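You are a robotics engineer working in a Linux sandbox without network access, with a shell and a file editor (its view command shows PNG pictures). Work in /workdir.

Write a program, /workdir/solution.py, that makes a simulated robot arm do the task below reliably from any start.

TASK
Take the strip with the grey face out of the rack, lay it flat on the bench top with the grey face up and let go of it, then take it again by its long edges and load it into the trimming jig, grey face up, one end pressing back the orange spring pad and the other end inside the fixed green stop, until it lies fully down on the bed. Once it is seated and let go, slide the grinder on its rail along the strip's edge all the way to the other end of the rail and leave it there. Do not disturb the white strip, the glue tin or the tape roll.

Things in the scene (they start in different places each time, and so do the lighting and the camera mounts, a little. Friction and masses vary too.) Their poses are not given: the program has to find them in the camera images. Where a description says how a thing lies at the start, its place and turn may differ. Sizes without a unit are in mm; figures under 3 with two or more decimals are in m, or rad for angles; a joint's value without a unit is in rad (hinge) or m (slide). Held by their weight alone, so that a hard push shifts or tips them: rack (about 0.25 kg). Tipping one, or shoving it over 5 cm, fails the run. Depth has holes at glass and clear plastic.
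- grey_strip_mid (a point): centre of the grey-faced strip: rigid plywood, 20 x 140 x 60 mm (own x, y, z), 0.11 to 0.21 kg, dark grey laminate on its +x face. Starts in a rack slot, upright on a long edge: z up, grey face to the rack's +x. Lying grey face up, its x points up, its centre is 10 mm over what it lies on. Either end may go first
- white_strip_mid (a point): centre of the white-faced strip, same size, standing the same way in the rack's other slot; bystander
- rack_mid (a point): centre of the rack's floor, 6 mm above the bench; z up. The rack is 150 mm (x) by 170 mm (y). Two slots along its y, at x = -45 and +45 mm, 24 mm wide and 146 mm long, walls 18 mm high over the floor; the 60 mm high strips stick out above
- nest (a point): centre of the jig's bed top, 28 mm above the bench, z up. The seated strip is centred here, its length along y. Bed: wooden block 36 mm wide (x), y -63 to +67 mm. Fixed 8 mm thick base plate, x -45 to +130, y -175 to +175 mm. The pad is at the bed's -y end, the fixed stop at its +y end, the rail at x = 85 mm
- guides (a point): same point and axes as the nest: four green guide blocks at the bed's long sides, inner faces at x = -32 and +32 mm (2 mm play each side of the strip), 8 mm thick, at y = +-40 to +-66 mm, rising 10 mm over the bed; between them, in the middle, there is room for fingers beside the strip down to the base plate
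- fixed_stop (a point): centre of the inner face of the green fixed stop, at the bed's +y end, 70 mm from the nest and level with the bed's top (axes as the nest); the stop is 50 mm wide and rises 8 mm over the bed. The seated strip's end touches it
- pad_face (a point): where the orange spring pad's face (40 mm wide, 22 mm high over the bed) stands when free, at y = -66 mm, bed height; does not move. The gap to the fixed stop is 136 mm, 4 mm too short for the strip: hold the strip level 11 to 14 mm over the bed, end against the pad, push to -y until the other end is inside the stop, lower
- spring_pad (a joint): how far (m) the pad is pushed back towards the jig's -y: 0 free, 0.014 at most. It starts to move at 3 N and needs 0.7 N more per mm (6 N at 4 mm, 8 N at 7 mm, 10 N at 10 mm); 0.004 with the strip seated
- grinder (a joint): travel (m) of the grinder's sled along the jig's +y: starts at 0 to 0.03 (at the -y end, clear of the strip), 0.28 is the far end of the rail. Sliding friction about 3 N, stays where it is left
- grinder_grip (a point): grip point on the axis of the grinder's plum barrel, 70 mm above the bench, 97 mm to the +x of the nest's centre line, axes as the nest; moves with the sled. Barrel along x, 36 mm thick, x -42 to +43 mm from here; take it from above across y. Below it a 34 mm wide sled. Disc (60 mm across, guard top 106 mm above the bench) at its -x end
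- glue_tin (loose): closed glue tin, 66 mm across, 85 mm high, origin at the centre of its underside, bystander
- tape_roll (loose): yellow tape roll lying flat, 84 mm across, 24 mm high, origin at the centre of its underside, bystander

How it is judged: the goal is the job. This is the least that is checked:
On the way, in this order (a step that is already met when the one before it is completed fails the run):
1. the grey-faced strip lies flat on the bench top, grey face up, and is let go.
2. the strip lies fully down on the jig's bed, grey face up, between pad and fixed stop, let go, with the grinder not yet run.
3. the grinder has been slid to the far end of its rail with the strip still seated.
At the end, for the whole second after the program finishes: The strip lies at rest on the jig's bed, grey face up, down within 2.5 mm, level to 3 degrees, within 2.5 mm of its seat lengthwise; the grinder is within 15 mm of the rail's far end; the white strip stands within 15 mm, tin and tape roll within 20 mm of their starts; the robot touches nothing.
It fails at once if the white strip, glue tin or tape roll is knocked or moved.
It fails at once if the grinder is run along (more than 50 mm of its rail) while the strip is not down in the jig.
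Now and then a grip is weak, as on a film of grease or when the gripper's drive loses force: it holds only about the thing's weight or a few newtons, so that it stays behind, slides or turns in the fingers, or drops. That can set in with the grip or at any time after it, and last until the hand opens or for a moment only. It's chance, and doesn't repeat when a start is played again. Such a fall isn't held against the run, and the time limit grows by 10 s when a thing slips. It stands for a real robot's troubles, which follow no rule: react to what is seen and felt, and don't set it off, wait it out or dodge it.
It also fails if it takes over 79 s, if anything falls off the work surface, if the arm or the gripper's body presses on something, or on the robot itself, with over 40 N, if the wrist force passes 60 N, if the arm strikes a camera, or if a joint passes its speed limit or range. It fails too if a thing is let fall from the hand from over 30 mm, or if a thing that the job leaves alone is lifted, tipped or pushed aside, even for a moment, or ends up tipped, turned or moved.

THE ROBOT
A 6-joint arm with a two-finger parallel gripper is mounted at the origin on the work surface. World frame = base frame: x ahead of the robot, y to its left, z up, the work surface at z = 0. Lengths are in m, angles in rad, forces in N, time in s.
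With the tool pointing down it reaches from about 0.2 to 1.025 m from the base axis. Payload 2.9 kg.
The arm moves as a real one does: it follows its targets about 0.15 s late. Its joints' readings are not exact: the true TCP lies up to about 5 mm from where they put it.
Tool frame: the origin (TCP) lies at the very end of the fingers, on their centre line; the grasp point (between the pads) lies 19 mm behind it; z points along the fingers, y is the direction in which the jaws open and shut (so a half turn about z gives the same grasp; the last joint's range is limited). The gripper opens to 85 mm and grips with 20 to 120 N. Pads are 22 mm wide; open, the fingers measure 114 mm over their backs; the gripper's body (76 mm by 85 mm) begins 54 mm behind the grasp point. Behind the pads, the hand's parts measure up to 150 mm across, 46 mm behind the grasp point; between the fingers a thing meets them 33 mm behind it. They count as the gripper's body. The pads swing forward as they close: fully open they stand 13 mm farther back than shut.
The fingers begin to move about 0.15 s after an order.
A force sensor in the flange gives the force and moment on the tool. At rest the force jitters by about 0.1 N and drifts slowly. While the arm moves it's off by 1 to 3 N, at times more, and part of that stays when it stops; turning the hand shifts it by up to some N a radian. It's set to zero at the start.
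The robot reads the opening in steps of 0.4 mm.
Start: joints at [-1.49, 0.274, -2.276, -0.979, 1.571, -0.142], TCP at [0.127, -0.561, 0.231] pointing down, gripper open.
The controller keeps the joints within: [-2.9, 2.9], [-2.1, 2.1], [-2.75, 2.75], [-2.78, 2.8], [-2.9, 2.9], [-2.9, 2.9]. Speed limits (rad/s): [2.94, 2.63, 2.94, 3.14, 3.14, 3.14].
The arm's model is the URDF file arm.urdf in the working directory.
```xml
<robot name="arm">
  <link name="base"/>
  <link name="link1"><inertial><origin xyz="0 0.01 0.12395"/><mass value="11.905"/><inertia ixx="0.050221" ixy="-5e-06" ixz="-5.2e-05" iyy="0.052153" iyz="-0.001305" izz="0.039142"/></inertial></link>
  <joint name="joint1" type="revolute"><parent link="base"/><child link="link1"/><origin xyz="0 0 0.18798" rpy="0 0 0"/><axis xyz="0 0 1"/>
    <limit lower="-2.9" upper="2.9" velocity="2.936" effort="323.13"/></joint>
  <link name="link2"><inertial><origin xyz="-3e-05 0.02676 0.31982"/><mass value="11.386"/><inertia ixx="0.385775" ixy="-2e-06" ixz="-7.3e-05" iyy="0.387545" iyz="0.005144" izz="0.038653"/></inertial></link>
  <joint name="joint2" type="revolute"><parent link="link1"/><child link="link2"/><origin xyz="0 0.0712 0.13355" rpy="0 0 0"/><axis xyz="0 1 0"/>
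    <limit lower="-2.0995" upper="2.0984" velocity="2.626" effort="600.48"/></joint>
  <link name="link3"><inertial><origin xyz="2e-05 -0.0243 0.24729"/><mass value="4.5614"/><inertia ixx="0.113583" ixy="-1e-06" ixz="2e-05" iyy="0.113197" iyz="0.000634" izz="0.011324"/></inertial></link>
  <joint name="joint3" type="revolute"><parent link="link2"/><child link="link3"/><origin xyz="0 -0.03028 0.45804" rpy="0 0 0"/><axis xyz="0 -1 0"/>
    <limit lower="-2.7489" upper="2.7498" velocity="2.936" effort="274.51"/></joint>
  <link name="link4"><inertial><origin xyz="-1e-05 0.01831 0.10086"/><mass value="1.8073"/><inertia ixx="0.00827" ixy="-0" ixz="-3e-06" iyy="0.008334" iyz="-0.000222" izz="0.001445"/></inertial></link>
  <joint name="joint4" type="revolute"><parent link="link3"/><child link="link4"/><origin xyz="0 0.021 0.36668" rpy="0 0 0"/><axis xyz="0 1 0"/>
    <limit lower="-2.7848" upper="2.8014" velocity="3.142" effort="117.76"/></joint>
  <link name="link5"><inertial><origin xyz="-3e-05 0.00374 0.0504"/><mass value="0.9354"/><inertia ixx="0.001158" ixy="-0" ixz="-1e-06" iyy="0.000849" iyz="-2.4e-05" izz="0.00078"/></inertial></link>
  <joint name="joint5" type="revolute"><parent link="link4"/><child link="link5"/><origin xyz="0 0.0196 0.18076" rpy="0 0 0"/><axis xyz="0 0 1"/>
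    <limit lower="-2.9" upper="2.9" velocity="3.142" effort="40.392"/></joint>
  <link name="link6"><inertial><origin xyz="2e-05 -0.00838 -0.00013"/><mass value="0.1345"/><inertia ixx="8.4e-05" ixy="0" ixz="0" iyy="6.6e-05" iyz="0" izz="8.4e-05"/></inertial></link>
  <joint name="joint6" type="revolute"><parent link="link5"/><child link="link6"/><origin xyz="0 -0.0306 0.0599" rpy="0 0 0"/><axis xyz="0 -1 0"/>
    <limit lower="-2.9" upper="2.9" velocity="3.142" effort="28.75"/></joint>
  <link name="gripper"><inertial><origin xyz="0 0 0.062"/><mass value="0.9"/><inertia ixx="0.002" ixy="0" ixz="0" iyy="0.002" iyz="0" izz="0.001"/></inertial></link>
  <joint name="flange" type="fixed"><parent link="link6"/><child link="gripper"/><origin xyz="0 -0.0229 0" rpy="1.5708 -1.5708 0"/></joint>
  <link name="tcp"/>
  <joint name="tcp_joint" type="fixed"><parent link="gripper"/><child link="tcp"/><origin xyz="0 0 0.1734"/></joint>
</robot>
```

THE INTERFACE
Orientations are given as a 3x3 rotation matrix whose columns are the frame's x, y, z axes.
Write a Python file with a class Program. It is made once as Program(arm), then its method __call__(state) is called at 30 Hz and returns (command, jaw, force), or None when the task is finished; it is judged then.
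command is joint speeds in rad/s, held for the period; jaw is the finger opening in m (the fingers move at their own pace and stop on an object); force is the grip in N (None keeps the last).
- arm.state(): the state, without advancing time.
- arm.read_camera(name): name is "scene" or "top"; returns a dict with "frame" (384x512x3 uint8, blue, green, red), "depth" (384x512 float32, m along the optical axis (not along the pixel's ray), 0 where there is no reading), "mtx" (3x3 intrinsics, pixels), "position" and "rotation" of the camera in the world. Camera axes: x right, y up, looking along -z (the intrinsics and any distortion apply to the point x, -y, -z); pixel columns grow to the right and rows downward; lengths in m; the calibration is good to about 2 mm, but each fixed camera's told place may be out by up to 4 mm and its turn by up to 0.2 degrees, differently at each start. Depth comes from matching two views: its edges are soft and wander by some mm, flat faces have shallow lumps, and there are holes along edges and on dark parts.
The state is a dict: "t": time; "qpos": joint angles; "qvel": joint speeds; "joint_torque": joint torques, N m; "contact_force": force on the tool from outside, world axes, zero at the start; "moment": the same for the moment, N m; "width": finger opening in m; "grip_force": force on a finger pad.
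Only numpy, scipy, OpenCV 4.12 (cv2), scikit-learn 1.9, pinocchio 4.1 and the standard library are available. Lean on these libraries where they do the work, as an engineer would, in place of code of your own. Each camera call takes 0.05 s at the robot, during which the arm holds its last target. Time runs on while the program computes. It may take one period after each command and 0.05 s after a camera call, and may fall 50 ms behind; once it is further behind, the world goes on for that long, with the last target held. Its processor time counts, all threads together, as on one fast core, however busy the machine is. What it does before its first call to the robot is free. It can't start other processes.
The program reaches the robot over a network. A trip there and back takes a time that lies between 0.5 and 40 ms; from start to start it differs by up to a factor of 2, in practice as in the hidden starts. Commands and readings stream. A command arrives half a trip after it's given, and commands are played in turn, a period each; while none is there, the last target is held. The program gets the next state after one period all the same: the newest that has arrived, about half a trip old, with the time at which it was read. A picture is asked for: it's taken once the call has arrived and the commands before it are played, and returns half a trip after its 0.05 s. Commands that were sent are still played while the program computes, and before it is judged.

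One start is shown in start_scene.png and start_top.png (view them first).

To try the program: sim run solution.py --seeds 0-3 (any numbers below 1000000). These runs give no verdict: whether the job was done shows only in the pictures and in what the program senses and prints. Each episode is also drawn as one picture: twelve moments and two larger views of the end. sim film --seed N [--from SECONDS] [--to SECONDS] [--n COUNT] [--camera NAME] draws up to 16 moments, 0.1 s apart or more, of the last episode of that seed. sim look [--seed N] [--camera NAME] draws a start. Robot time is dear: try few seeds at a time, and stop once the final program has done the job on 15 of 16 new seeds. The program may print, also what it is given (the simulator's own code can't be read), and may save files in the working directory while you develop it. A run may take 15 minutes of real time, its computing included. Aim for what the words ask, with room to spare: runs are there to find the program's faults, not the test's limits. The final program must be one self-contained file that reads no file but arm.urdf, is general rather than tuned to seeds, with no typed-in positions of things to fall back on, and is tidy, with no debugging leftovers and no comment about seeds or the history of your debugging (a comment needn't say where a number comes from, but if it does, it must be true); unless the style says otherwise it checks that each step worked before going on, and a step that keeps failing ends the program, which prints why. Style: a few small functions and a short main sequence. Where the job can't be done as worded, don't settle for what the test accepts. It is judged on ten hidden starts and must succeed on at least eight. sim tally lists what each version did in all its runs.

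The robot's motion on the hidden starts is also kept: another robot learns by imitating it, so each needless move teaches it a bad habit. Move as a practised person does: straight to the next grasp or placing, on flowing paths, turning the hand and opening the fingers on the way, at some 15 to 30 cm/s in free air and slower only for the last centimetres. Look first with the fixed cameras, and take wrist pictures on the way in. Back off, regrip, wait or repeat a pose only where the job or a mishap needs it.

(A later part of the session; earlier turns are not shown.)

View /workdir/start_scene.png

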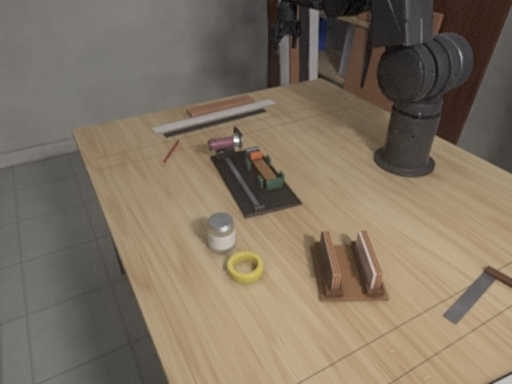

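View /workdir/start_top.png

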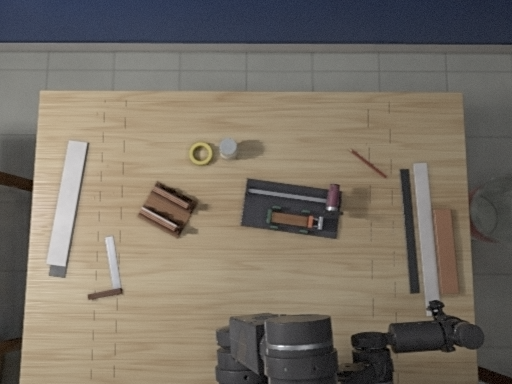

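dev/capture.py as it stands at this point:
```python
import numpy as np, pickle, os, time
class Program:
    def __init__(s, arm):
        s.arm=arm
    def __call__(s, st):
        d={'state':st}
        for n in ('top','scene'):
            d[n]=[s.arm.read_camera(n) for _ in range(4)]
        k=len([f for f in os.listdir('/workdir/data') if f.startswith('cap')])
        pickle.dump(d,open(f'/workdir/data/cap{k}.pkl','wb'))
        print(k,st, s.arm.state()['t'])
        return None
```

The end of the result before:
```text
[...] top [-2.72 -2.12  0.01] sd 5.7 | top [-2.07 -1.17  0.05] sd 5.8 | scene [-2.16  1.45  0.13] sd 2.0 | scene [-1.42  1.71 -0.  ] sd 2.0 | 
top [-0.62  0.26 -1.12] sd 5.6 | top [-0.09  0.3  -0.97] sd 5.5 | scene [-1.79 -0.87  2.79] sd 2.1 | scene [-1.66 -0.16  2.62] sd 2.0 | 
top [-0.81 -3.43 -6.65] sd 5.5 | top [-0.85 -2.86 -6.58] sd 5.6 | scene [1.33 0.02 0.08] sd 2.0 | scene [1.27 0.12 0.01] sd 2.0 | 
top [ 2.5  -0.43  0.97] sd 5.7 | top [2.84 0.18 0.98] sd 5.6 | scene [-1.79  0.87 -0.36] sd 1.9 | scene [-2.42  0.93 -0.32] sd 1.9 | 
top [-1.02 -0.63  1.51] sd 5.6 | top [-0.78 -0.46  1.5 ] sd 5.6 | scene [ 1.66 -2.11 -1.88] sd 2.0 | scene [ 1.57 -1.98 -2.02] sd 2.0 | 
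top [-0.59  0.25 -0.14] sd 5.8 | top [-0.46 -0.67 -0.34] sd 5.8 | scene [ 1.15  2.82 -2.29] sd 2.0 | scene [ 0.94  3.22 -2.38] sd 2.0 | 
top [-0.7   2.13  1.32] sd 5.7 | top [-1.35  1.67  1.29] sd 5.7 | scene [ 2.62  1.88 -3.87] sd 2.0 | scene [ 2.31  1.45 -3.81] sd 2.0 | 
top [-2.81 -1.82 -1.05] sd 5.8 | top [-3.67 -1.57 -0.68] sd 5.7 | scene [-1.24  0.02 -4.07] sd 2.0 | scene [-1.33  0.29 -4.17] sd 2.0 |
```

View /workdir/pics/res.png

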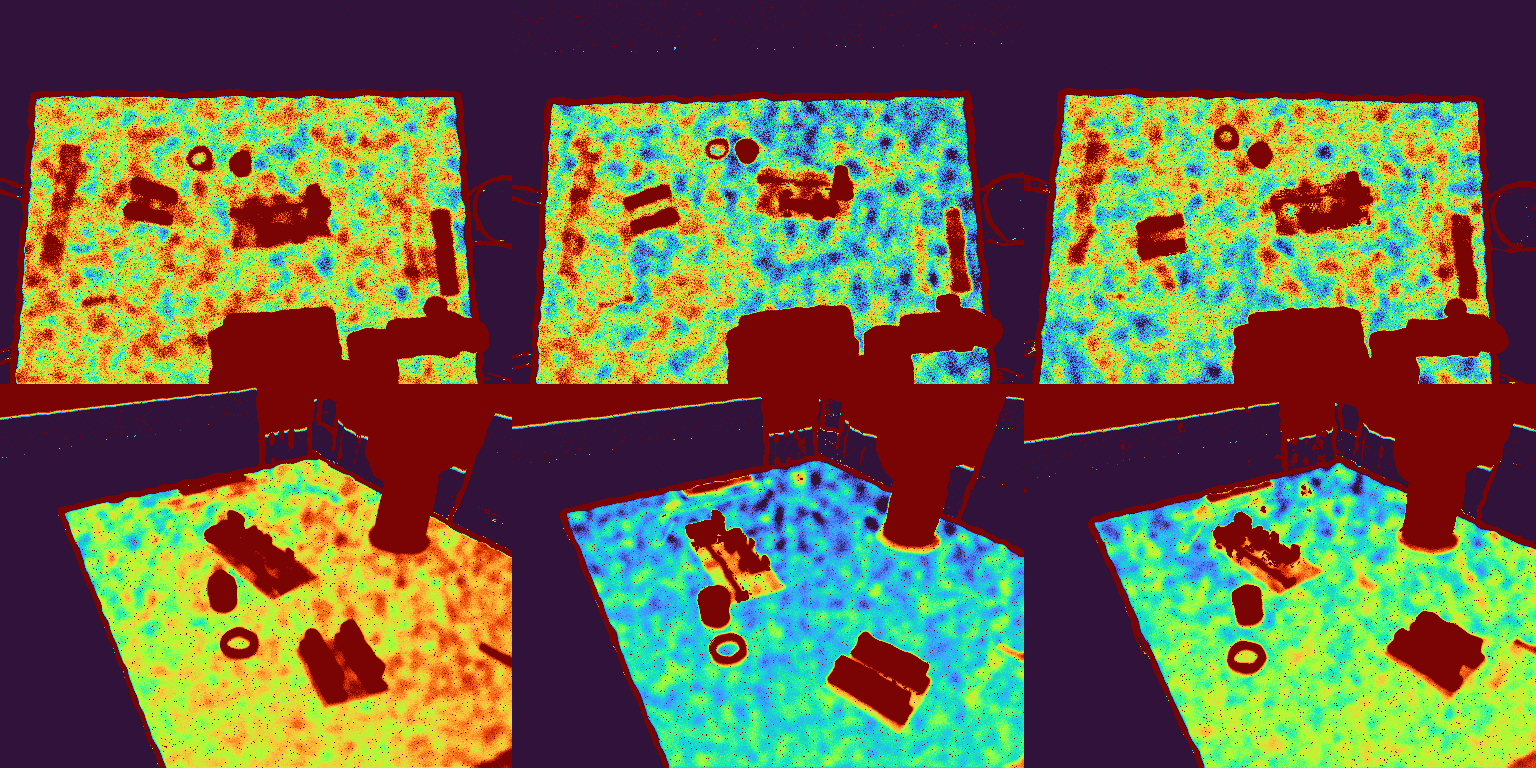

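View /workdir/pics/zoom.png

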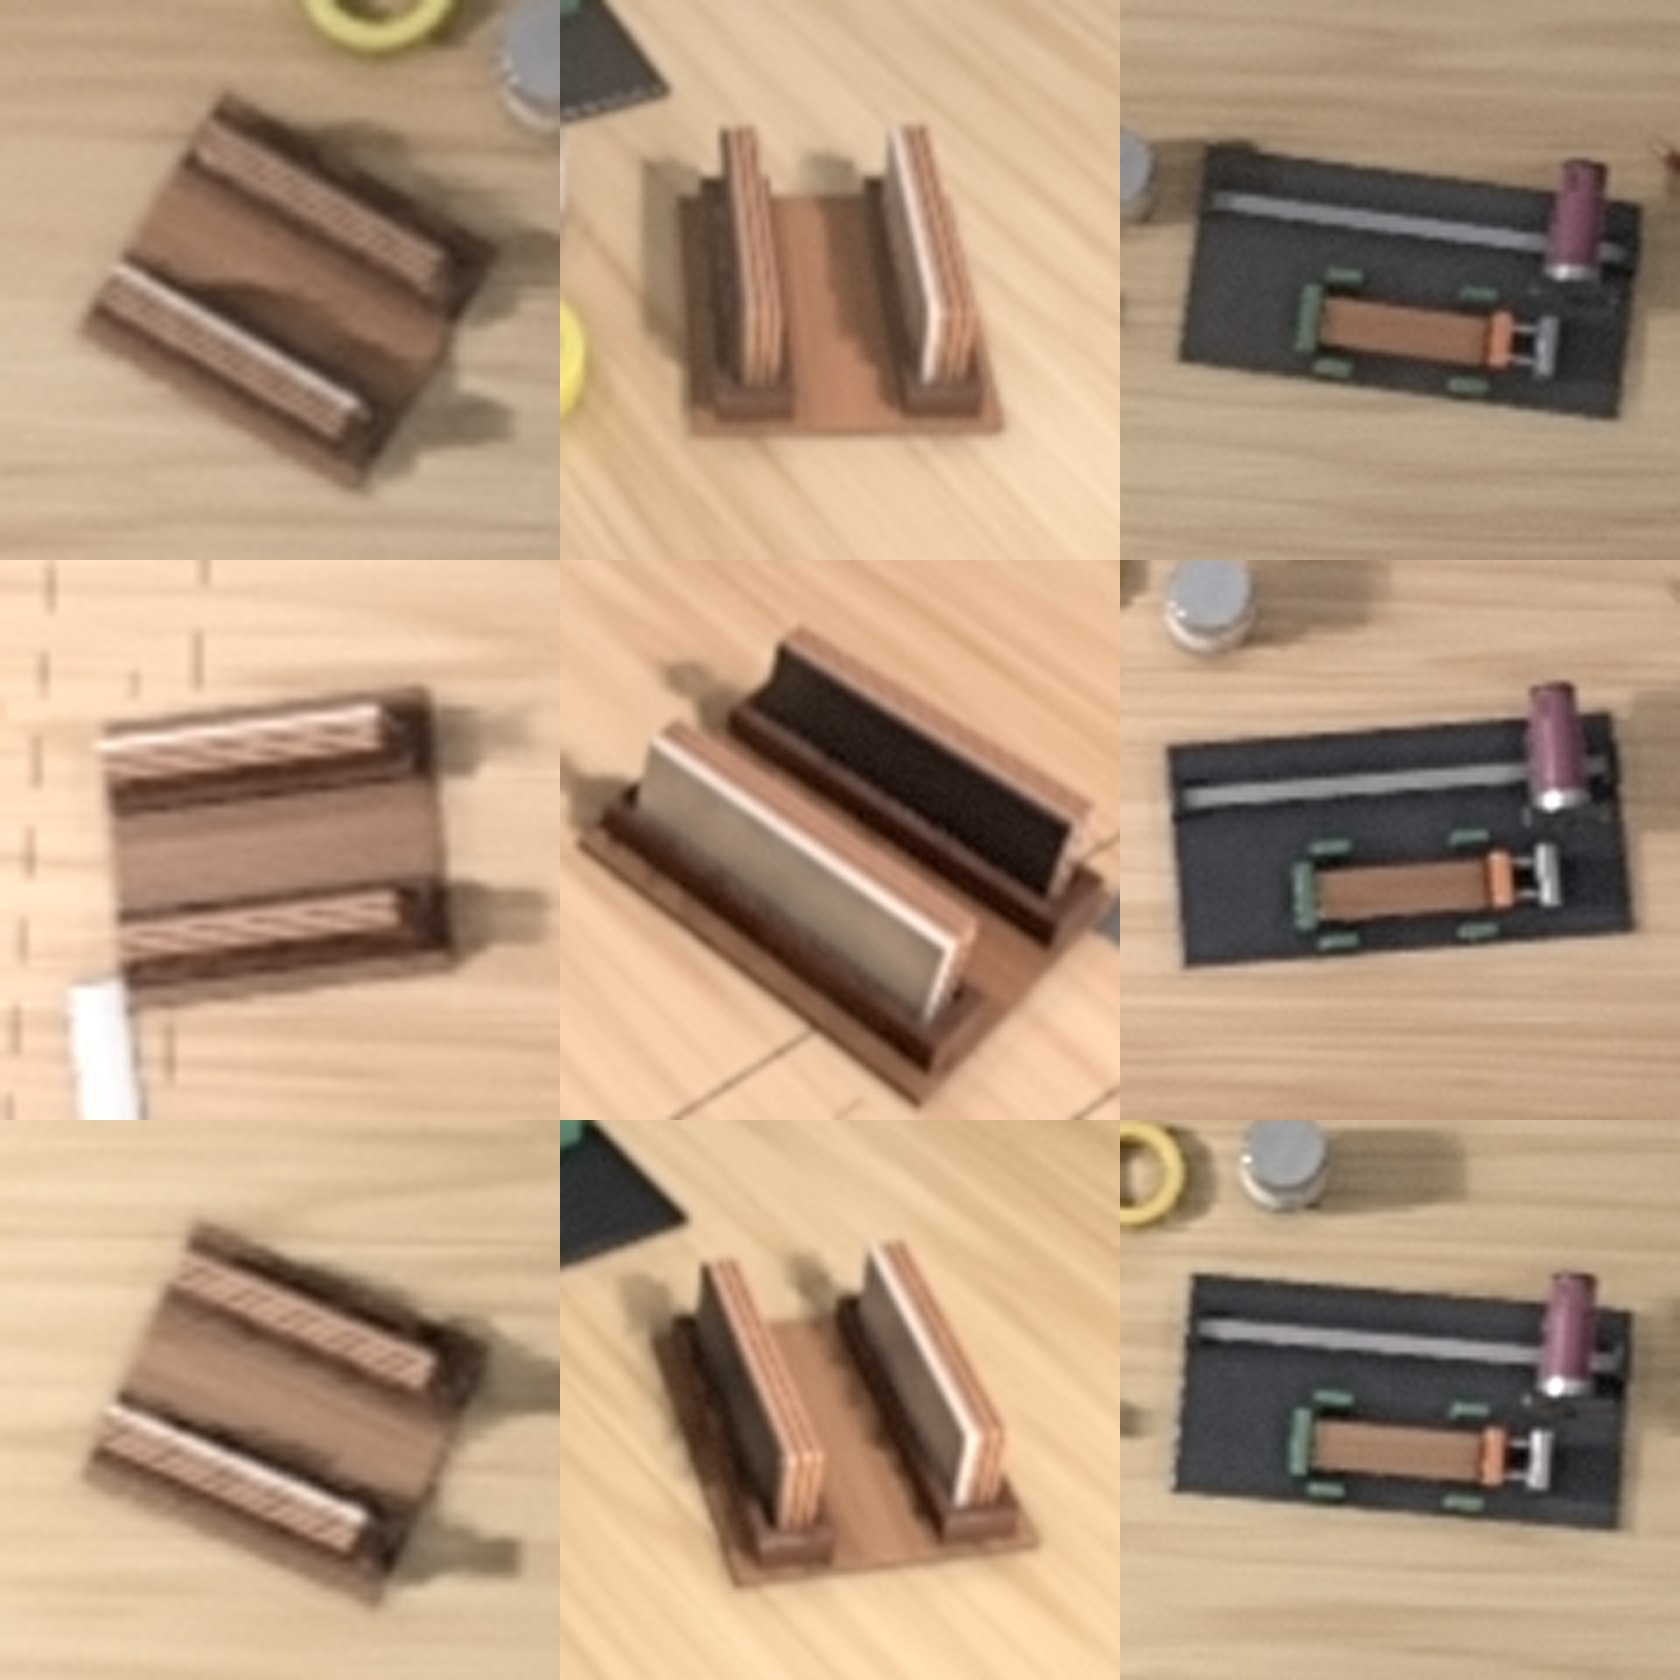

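```bash
cd /workdir; cat > dev/per.py <<'E'
import cv2
import numpy as np
from scipy import ndimage
from scipy.spatial.transform import Rotation

MM = 1e-3
UP = np.array([0., 0., 1.])

def box(x0, x1, y0, y1, z0, z1):
    return np.array([[x0, y0, z0], [x1, y1, z1]]) * MM

JIG = [box(-45, 130, -175, 175, 0, 8), box(78, 92, -160, 160, 8, 16), box(-18, 18, -63, 67, 8, 28),
       box(-25, 25, 70, 82, 8, 36), box(-20, 20, -78, -66, 28, 50),
       *[box(x, x + 8, y, y + 26, 8, 38) for x in (-40, 32) for y in (-66, 40)]]
RACK = [box(-75, 75, -85, 85, 0, 6),
        *[box(x - 18, x + 18, -79, 79, 6, 24) for x in (-45, 45)],
        *[box(x + a, x + b, -70, 70, 24, 66) for x in (-45, 45) for a, b in ((-10, 7), (7, 10))]]

def pose(position, rotvec=(0, 0, 0)):
    T = np.eye(4)
    T[:3, :3], T[:3, 3] = Rotation.from_rotvec(rotvec).as_matrix(), position
    return T

def apply(T, points):
    return np.asarray(points) @ T[:3, :3].T + T[:3, 3]

class View:
    def __init__(self, shot, correction):
        self.image, self.depth, self.K = shot['frame'].astype(np.float32), shot['depth'], shot['mtx']
        told = np.eye(4)
        told[:3, :3], told[:3, 3] = np.asarray(shot['rotation']) * [1, -1, -1], shot['position']
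        self.pose = correction @ told
        v, u = np.indices(self.depth.shape)
        rays = np.dstack([u, v, np.ones_like(u)]) @ np.linalg.inv(self.K).T
        self.points = apply(self.pose, rays * np.where(self.depth > 0, self.depth, np.nan)[..., None])

    def project(self, points):
        p = (points - self.pose[:3, 3]) @ self.pose[:3, :3] @ self.K.T
        return p[..., :2] / p[..., 2:]

    def colour(self, points):
        u, v = np.moveaxis(self.project(points), -1, 0)
        return np.stack([ndimage.map_coordinates(self.image[..., c], [v, u], order=1) for c in range(3)], -1)

def levelling(view):
    p = view.points[::2, ::2].reshape(-1, 3)
    p = p[(abs(p[:, 2]) < .02) & (np.hypot(p[:, 0], p[:, 1]) < .9)]
    A = np.c_[p[:, :2] - view.pose[:2, 3], np.ones(len(p))]
    keep = np.ones(len(p), bool)
    for _ in range(5):
        plane = np.linalg.lstsq(A[keep], p[keep, 2], rcond=None)[0]
        error = p[:, 2] - A @ plane
        keep = abs(error) < 2.3 * error[keep].std()
    eye = view.pose[:3, 3]
    return pose(eye - plane[2] * UP, (-plane[1], plane[0], 0)) @ pose(-eye)

FACES = np.array([[np.roll([side, a, b], axis) for a, b in ((0, 0), (1, 0), (1, 1), (0, 1))] for axis in range(3) for side in (0, 1)])

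def corners(boxes):
    """(box, face, corner, xyz)"""
    b = np.asarray(boxes)[:, :, None, None]
    return b[:, 0] + FACES * (b[:, 1] - b[:, 0])

def render(view, pixels, T, boxes):
    """Share of each pixel that each of a box's three near faces covers; last row: background."""
    eye = apply(np.linalg.inv(T), view.pose[:3, 3])
    b = np.asarray(boxes)
    far_side = eye > b.mean(1)
    quads = corners(b)[np.arange(len(b))[:, None], 2 * np.arange(3) + far_side]
    seen = (eye < b[:, 0]) | (eye > b[:, 1])
    uv = view.project(apply(T, quads))
    along = np.roll(uv, -1, 2) - uv
    normal = along[..., ::-1] * [1, -1] / (np.linalg.norm(along, axis=-1, keepdims=True) + 1e-9)
    normal *= np.sign((normal * (uv.mean(2, keepdims=True) - uv)).sum(-1, keepdims=True))
    lines = np.concatenate([normal, -(normal * uv).sum(-1, keepdims=True)], -1).astype(np.float32)
    edge = np.tanh(lines.reshape(-1, 3) @ pixels * np.float32(1.15)).reshape(len(b), 3, 4, -1)
    cover = np.maximum(edge[:, :, 0] + edge[:, :, 2], 0) * np.maximum(edge[:, :, 1] + edge[:, :, 3], 0) * (seen[..., None] / np.float32(4)).astype(np.float32)
    free = np.ones(pixels.shape[1], np.float32)
    for i in np.lexsort((np.linalg.norm(b.mean(1) - eye, axis=1), -b[:, 0, 2])):
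        cover[i] *= free
        free = np.maximum(free - cover[i].sum(0), 0)
    return np.vstack([cover.reshape(-1, len(free)), free])

def outline(view, T, boxes, margin):
    mask = np.zeros(view.depth.shape, np.uint8)
    for uv in view.project(apply(T, corners(boxes))):
        cv2.fillConvexPoly(mask, cv2.convexHull(np.round(uv).astype(np.int32).reshape(-1, 2)), 1)
    return cv2.dilate(mask, np.ones((2 * margin + 1,) * 2)) > 0

def fit(views, T, boxes, axes=(0, 1, 5), steps=8, dbg=None):
    unit = np.diag([1, 1, 1, 12, 12, 12])[list(axes)] * MM
    patches = []
    for view in views:
        v, u = np.nonzero(outline(view, T, boxes, 3))
        patches.append((view, np.float32([u, v, np.ones_like(u)]), view.image[v, u]))
    def moved(d):
        return T @ pose(d[:3], d[3:])
    for it in range(steps):
        H, g = 0, 0
        for view, pixels, seen in patches:
            A = render(view, pixels, T, boxes)
            colours = np.linalg.solve(A @ A.T + .01 * np.eye(len(A)), A @ seen).astype(np.float32)
            error = seen - A.T @ colours
            w = np.repeat(1 / (1 + (error ** 2).mean(1) / 15 ** 2), 3)
            J = np.array([((render(view, pixels, moved(.2 * d), boxes) - A).T @ colours).ravel() / .2 for d in unit])
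            H, g = H + J * w @ J.T, g + J * w @ error.ravel()
            if dbg is not None:
                im = view.image.copy(); im[pixels[1].astype(int), pixels[0].astype(int)] = A.T @ colours
                c=pixels.mean(1).astype(int); dbg[id(view)]=(np.hstack([x[max(c[1]-60,0):c[1]+60,c[0]-70:c[0]+70] for x in (view.image,im)]),colours)
        step = np.linalg.solve(H, g)*1.4
        T = moved(step @ unit)
        if abs(step).max() < .05: break
    if dbg is not None: dbg['it']=it
    return T

CELL = 4 * MM
GRID = np.dstack(np.meshgrid(np.arange(.2, .95, CELL), np.arange(-.6, .6, CELL), [0.], indexing='ij'))

def blobs(mask, points, least):
    labels, n = ndimage.label(mask)
    return [points[labels == i] for i in np.nonzero(np.bincount(labels.ravel()) >= least)[0] if i]

def rectangle(points):
    """Pose on the bench (y along the long side), width and length."""
    centre, (w, l), angle = cv2.minAreaRect(np.float32(points[:, :2]))
    yaw = np.radians(angle + 90 * (w > l))
    return pose([*centre, 0], yaw * UP), min(w, l), max(w, l)

HALF_TURN = pose((0,0,0), np.pi * UP)

def find_jig(top):
    colour = top.colour(GRID + .008 * UP)
    red = colour[..., 2]
    dark = ndimage.binary_opening(ndimage.binary_fill_holes(ndimage.binary_closing(red < .52 * np.median(red), iterations=3)), iterations=4)
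    T, w, l = min(map(rectangle, blobs(dark, GRID, 1500)), key=lambda r: np.hypot(r[1] - .175, r[2] - .35))
    print(' jig rect',w,l,end='')
    options = [T @ turn @ pose((-.0425, 0, 0)) for turn in (np.eye(4), HALF_TURN)]
    bed = np.linspace((0, -.05, .028), (0, .05, .028), 20)
    return max(options, key=lambda T: (top.colour(apply(T, bed)) @ [-1, 0, 1]).mean())

def find_rack(top):
    z = top.points[..., 2]
    z = ndimage.median_filter(np.nan_to_num(z), 3)
    near = np.hypot(*top.points[...,:2].transpose(2,0,1)) < .95
    found = [rectangle(p[np.isfinite(p[:,0])]) for p in blobs((z > .045) & (z < .085) & near, top.points, 80)]
    strips = [T for T, w, l in found if w < .04 and .12 < l < .165]
    a, b = min(((a, b) for a in strips for b in strips), key=lambda p: abs(np.linalg.norm((p[0] - p[1])[:3, 3]) - .09))
    along = a[:3, 1] + b[:3, 1] * np.sign(a[:3, 1] @ b[:3, 1])
    print(' strips',len(strips),end='')
    return pose((a + b)[:3, 3] / 2, np.arctan2(-along[0], along[1]) * UP)

def yaw(T): return np.arctan2(T[1,0],T[0,0])
if __name__ == '__main__':
    import pickle,time
    np.set_printoptions(precision=2,suppress=True,linewidth=200)
    rows=[]
    for k in range(12):
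        d=pickle.load(open(f'data/cap{k}.pkl','rb')); t=time.process_time()
        views=[View(d[n][0],levelling(View(d[n][0],np.eye(4)))) for n in ('top','scene')]
        J=find_jig(views[0]);R=find_rack(views[0]); t1=time.process_time()
        print(); row=[]
        for T0,B in ((J,JIG),(R,RACK)):
            dbg={}
            a=fit(views[:1],T0,B,dbg=dbg,steps=15);i1=dbg['it'];b=fit(views[1:],a,B,dbg=dbg,steps=15)
            f=lambda a,b:np.r_[(b-a)[:2,3]*1e3,np.degrees(yaw(b)-yaw(a))]
            print(k,a[:2,3],round(np.degrees(yaw(a))),'init',f(T0,a),'scene-top',f(a,b),i1,dbg['it'])
            row+= [dbg[id(v)][0] for v in views]
        print('   t',t1-t,time.process_time()-t1)
        rows.append(np.hstack(row))
    cv2.imwrite('pics/fit.png',cv2.resize(np.vstack(rows[:7]),None,fx=1.8,fy=1.8,interpolation=cv2.INTER_CUBIC))
E
OMP_NUM_THREADS=1 python dev/per.py
```

View /workdir/pics/fit.png

```text
 jig rect 0.17329387366771698 0.3498547673225403 strips 2
0 [ 0.43 -0.13] 6 init [-0.8   0.39  0.05] scene-top [-5.62 -1.58 -0.03] 4 14
0 [0.54 0.33] 166 init [ 0.79 -5.72  0.51] scene-top [-4.14  1.35  0.81] 13 14
   t 0.163900426 0.31533194200000003
 jig rect 0.17987683415412903 0.3563867509365082 strips 2
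1 [ 0.52 -0.15] -6 init [ 1.46 -1.28 -0.22] scene-top [ 2.74 -3.39 -0.06] 6 13
1 [0.52 0.4 ] 19 init [-2.12 -1.6  -0.35] scene-top [ 2.09 -1.11 -0.01] 13 13
   t 0.1361351460000001 0.33120297200000004
 jig rect 0.17850874364376068 0.35338565707206726 strips 2
2 [ 0.48 -0.19] 8 init [1.42 2.01 0.1 ] scene-top [0.73 2.92 0.03] 9 5
2 [0.4  0.39] 11 init [-1.62 -2.49 -2.73] scene-top [3.38 2.63 0.03] 14 8
   t 0.12215025999999995 0.23659192400000006
 jig rect 0.1743471622467041 0.3508833944797516 strips 2
3 [ 0.51 -0.1 ] -4 init [-0.16  0.98 -0.04] scene-top [0.22 2.35 0.22] 3 5
3 [0.52 0.26] 158 init [-1.57 -3.7  -0.84] scene-top [-0.27  3.84  0.32] 12 11
   t 0.11506878800000009 0.19884708900000003
 jig rect 0.17550896108150482 0.350649356842041 strips 2
4 [ 0.47 -0.25] 8 init [ 0.02  2.18 -0.18] scene-top [ 3.64 -5.    0.46] 12 10
4 [0.45 0.31] -179 init [ 0.75 -2.11  0.37] scene-top [1.59 0.01 0.5 ] 10 5
   t 0.11268091200000008 0.25644333099999983
 jig rect 0.17737840116024017 0.3543572723865509 strips 2
5 [ 0.49 -0.2 ] -2 init [1.13 1.53 0.69] scene-top [6.57 0.91 0.07] 6 14
5 [0.39 0.37] 163 init [-2.59 -1.73 -0.93] scene-top [9.33 3.17 0.34] 14 13
   t 0.11934257199999987 0.24593961099999984
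 jig rect 0.17410653829574585 0.34953370690345764 strips 2
6 [ 0.47 -0.1 ] -8 init [-0.16  1.24  0.24] scene-top [ 3.7  -3.75  0.05] 4 9
6 [0.48 0.32] 172 init [ 0.02 -4.12 -0.28] scene-top [ 3.86 -0.89 -0.52] 14 14
   t 0.08209978800000028 0.21653670899999966
 jig rect 0.17401310801506042 0.35028332471847534 strips 2
7 [ 0.47 -0.16] 6 init [-0.35  0.89 -0.1 ] scene-top [ 2.38 -0.35 -0.29] 3 7
7 [0.46 0.42] 9 init [-2.94 -2.73  0.76] scene-top [ 5.08  2.54 -0.13] 10 11
   t 0.09098625500000024 0.19947787499999992
 jig rect 0.17384463548660278 0.3524739146232605 strips 2
8 [ 0.5  -0.11] -4 init [-0.24  1.7   0.24] scene-top [-0.46  0.34  0.04] 4 3
8 [0.42 0.24] 175 init [-0.71 -4.36 -0.2 ] scene-top [-2.    3.95 -0.18] 14 14
   t 0.12213818599999993 0.2417034619999998
 jig rect 0.1752852499485016 0.35034865140914917 strips 2
9 [ 0.48 -0.11] -3 init [ 0.29  1.29 -0.3 ] scene-top [-5.69 -1.43  0.26] 2 14
9 [0.42 0.26] 14 init [ 0.87 -3.79 -0.88] scene-top [-7.25  1.29  0.07] 8 14
   t 0.12931518299999967 0.29017569300000057
 jig rect 0.1807035505771637 0.3589741289615631 strips 2
10 [ 0.56 -0.17] -6 init [-2.93 -0.58 -0.72] scene-top [1.22 0.26 0.12] 8 5
10 [0.56 0.2 ] 152 init [-1.06 -3.32  1.3 ] scene-top [1.01 6.38 1.52] 10 14
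   t 0.12467150300000007 0.2666333090000004
 jig rect 0.1744690090417862 0.3527432084083557 strips 2
11 [ 0.38 -0.27] 3 init [-0.07  1.62  0.11] scene-top [-1.07 -8.06  0.11] 8 10
11 [0.37 0.3 ] 164 init [-2.9  -1.75  0.63] scene-top [ 1.01 -3.56  0.03] 11 6
   t 0.08234766999999987 0.17388808400000055
[ WARN:0@4.901] global loadsave.cpp:1063 imwrite_ Unsupported depth image for selected encoder is fallbacked to CV_8U.
```

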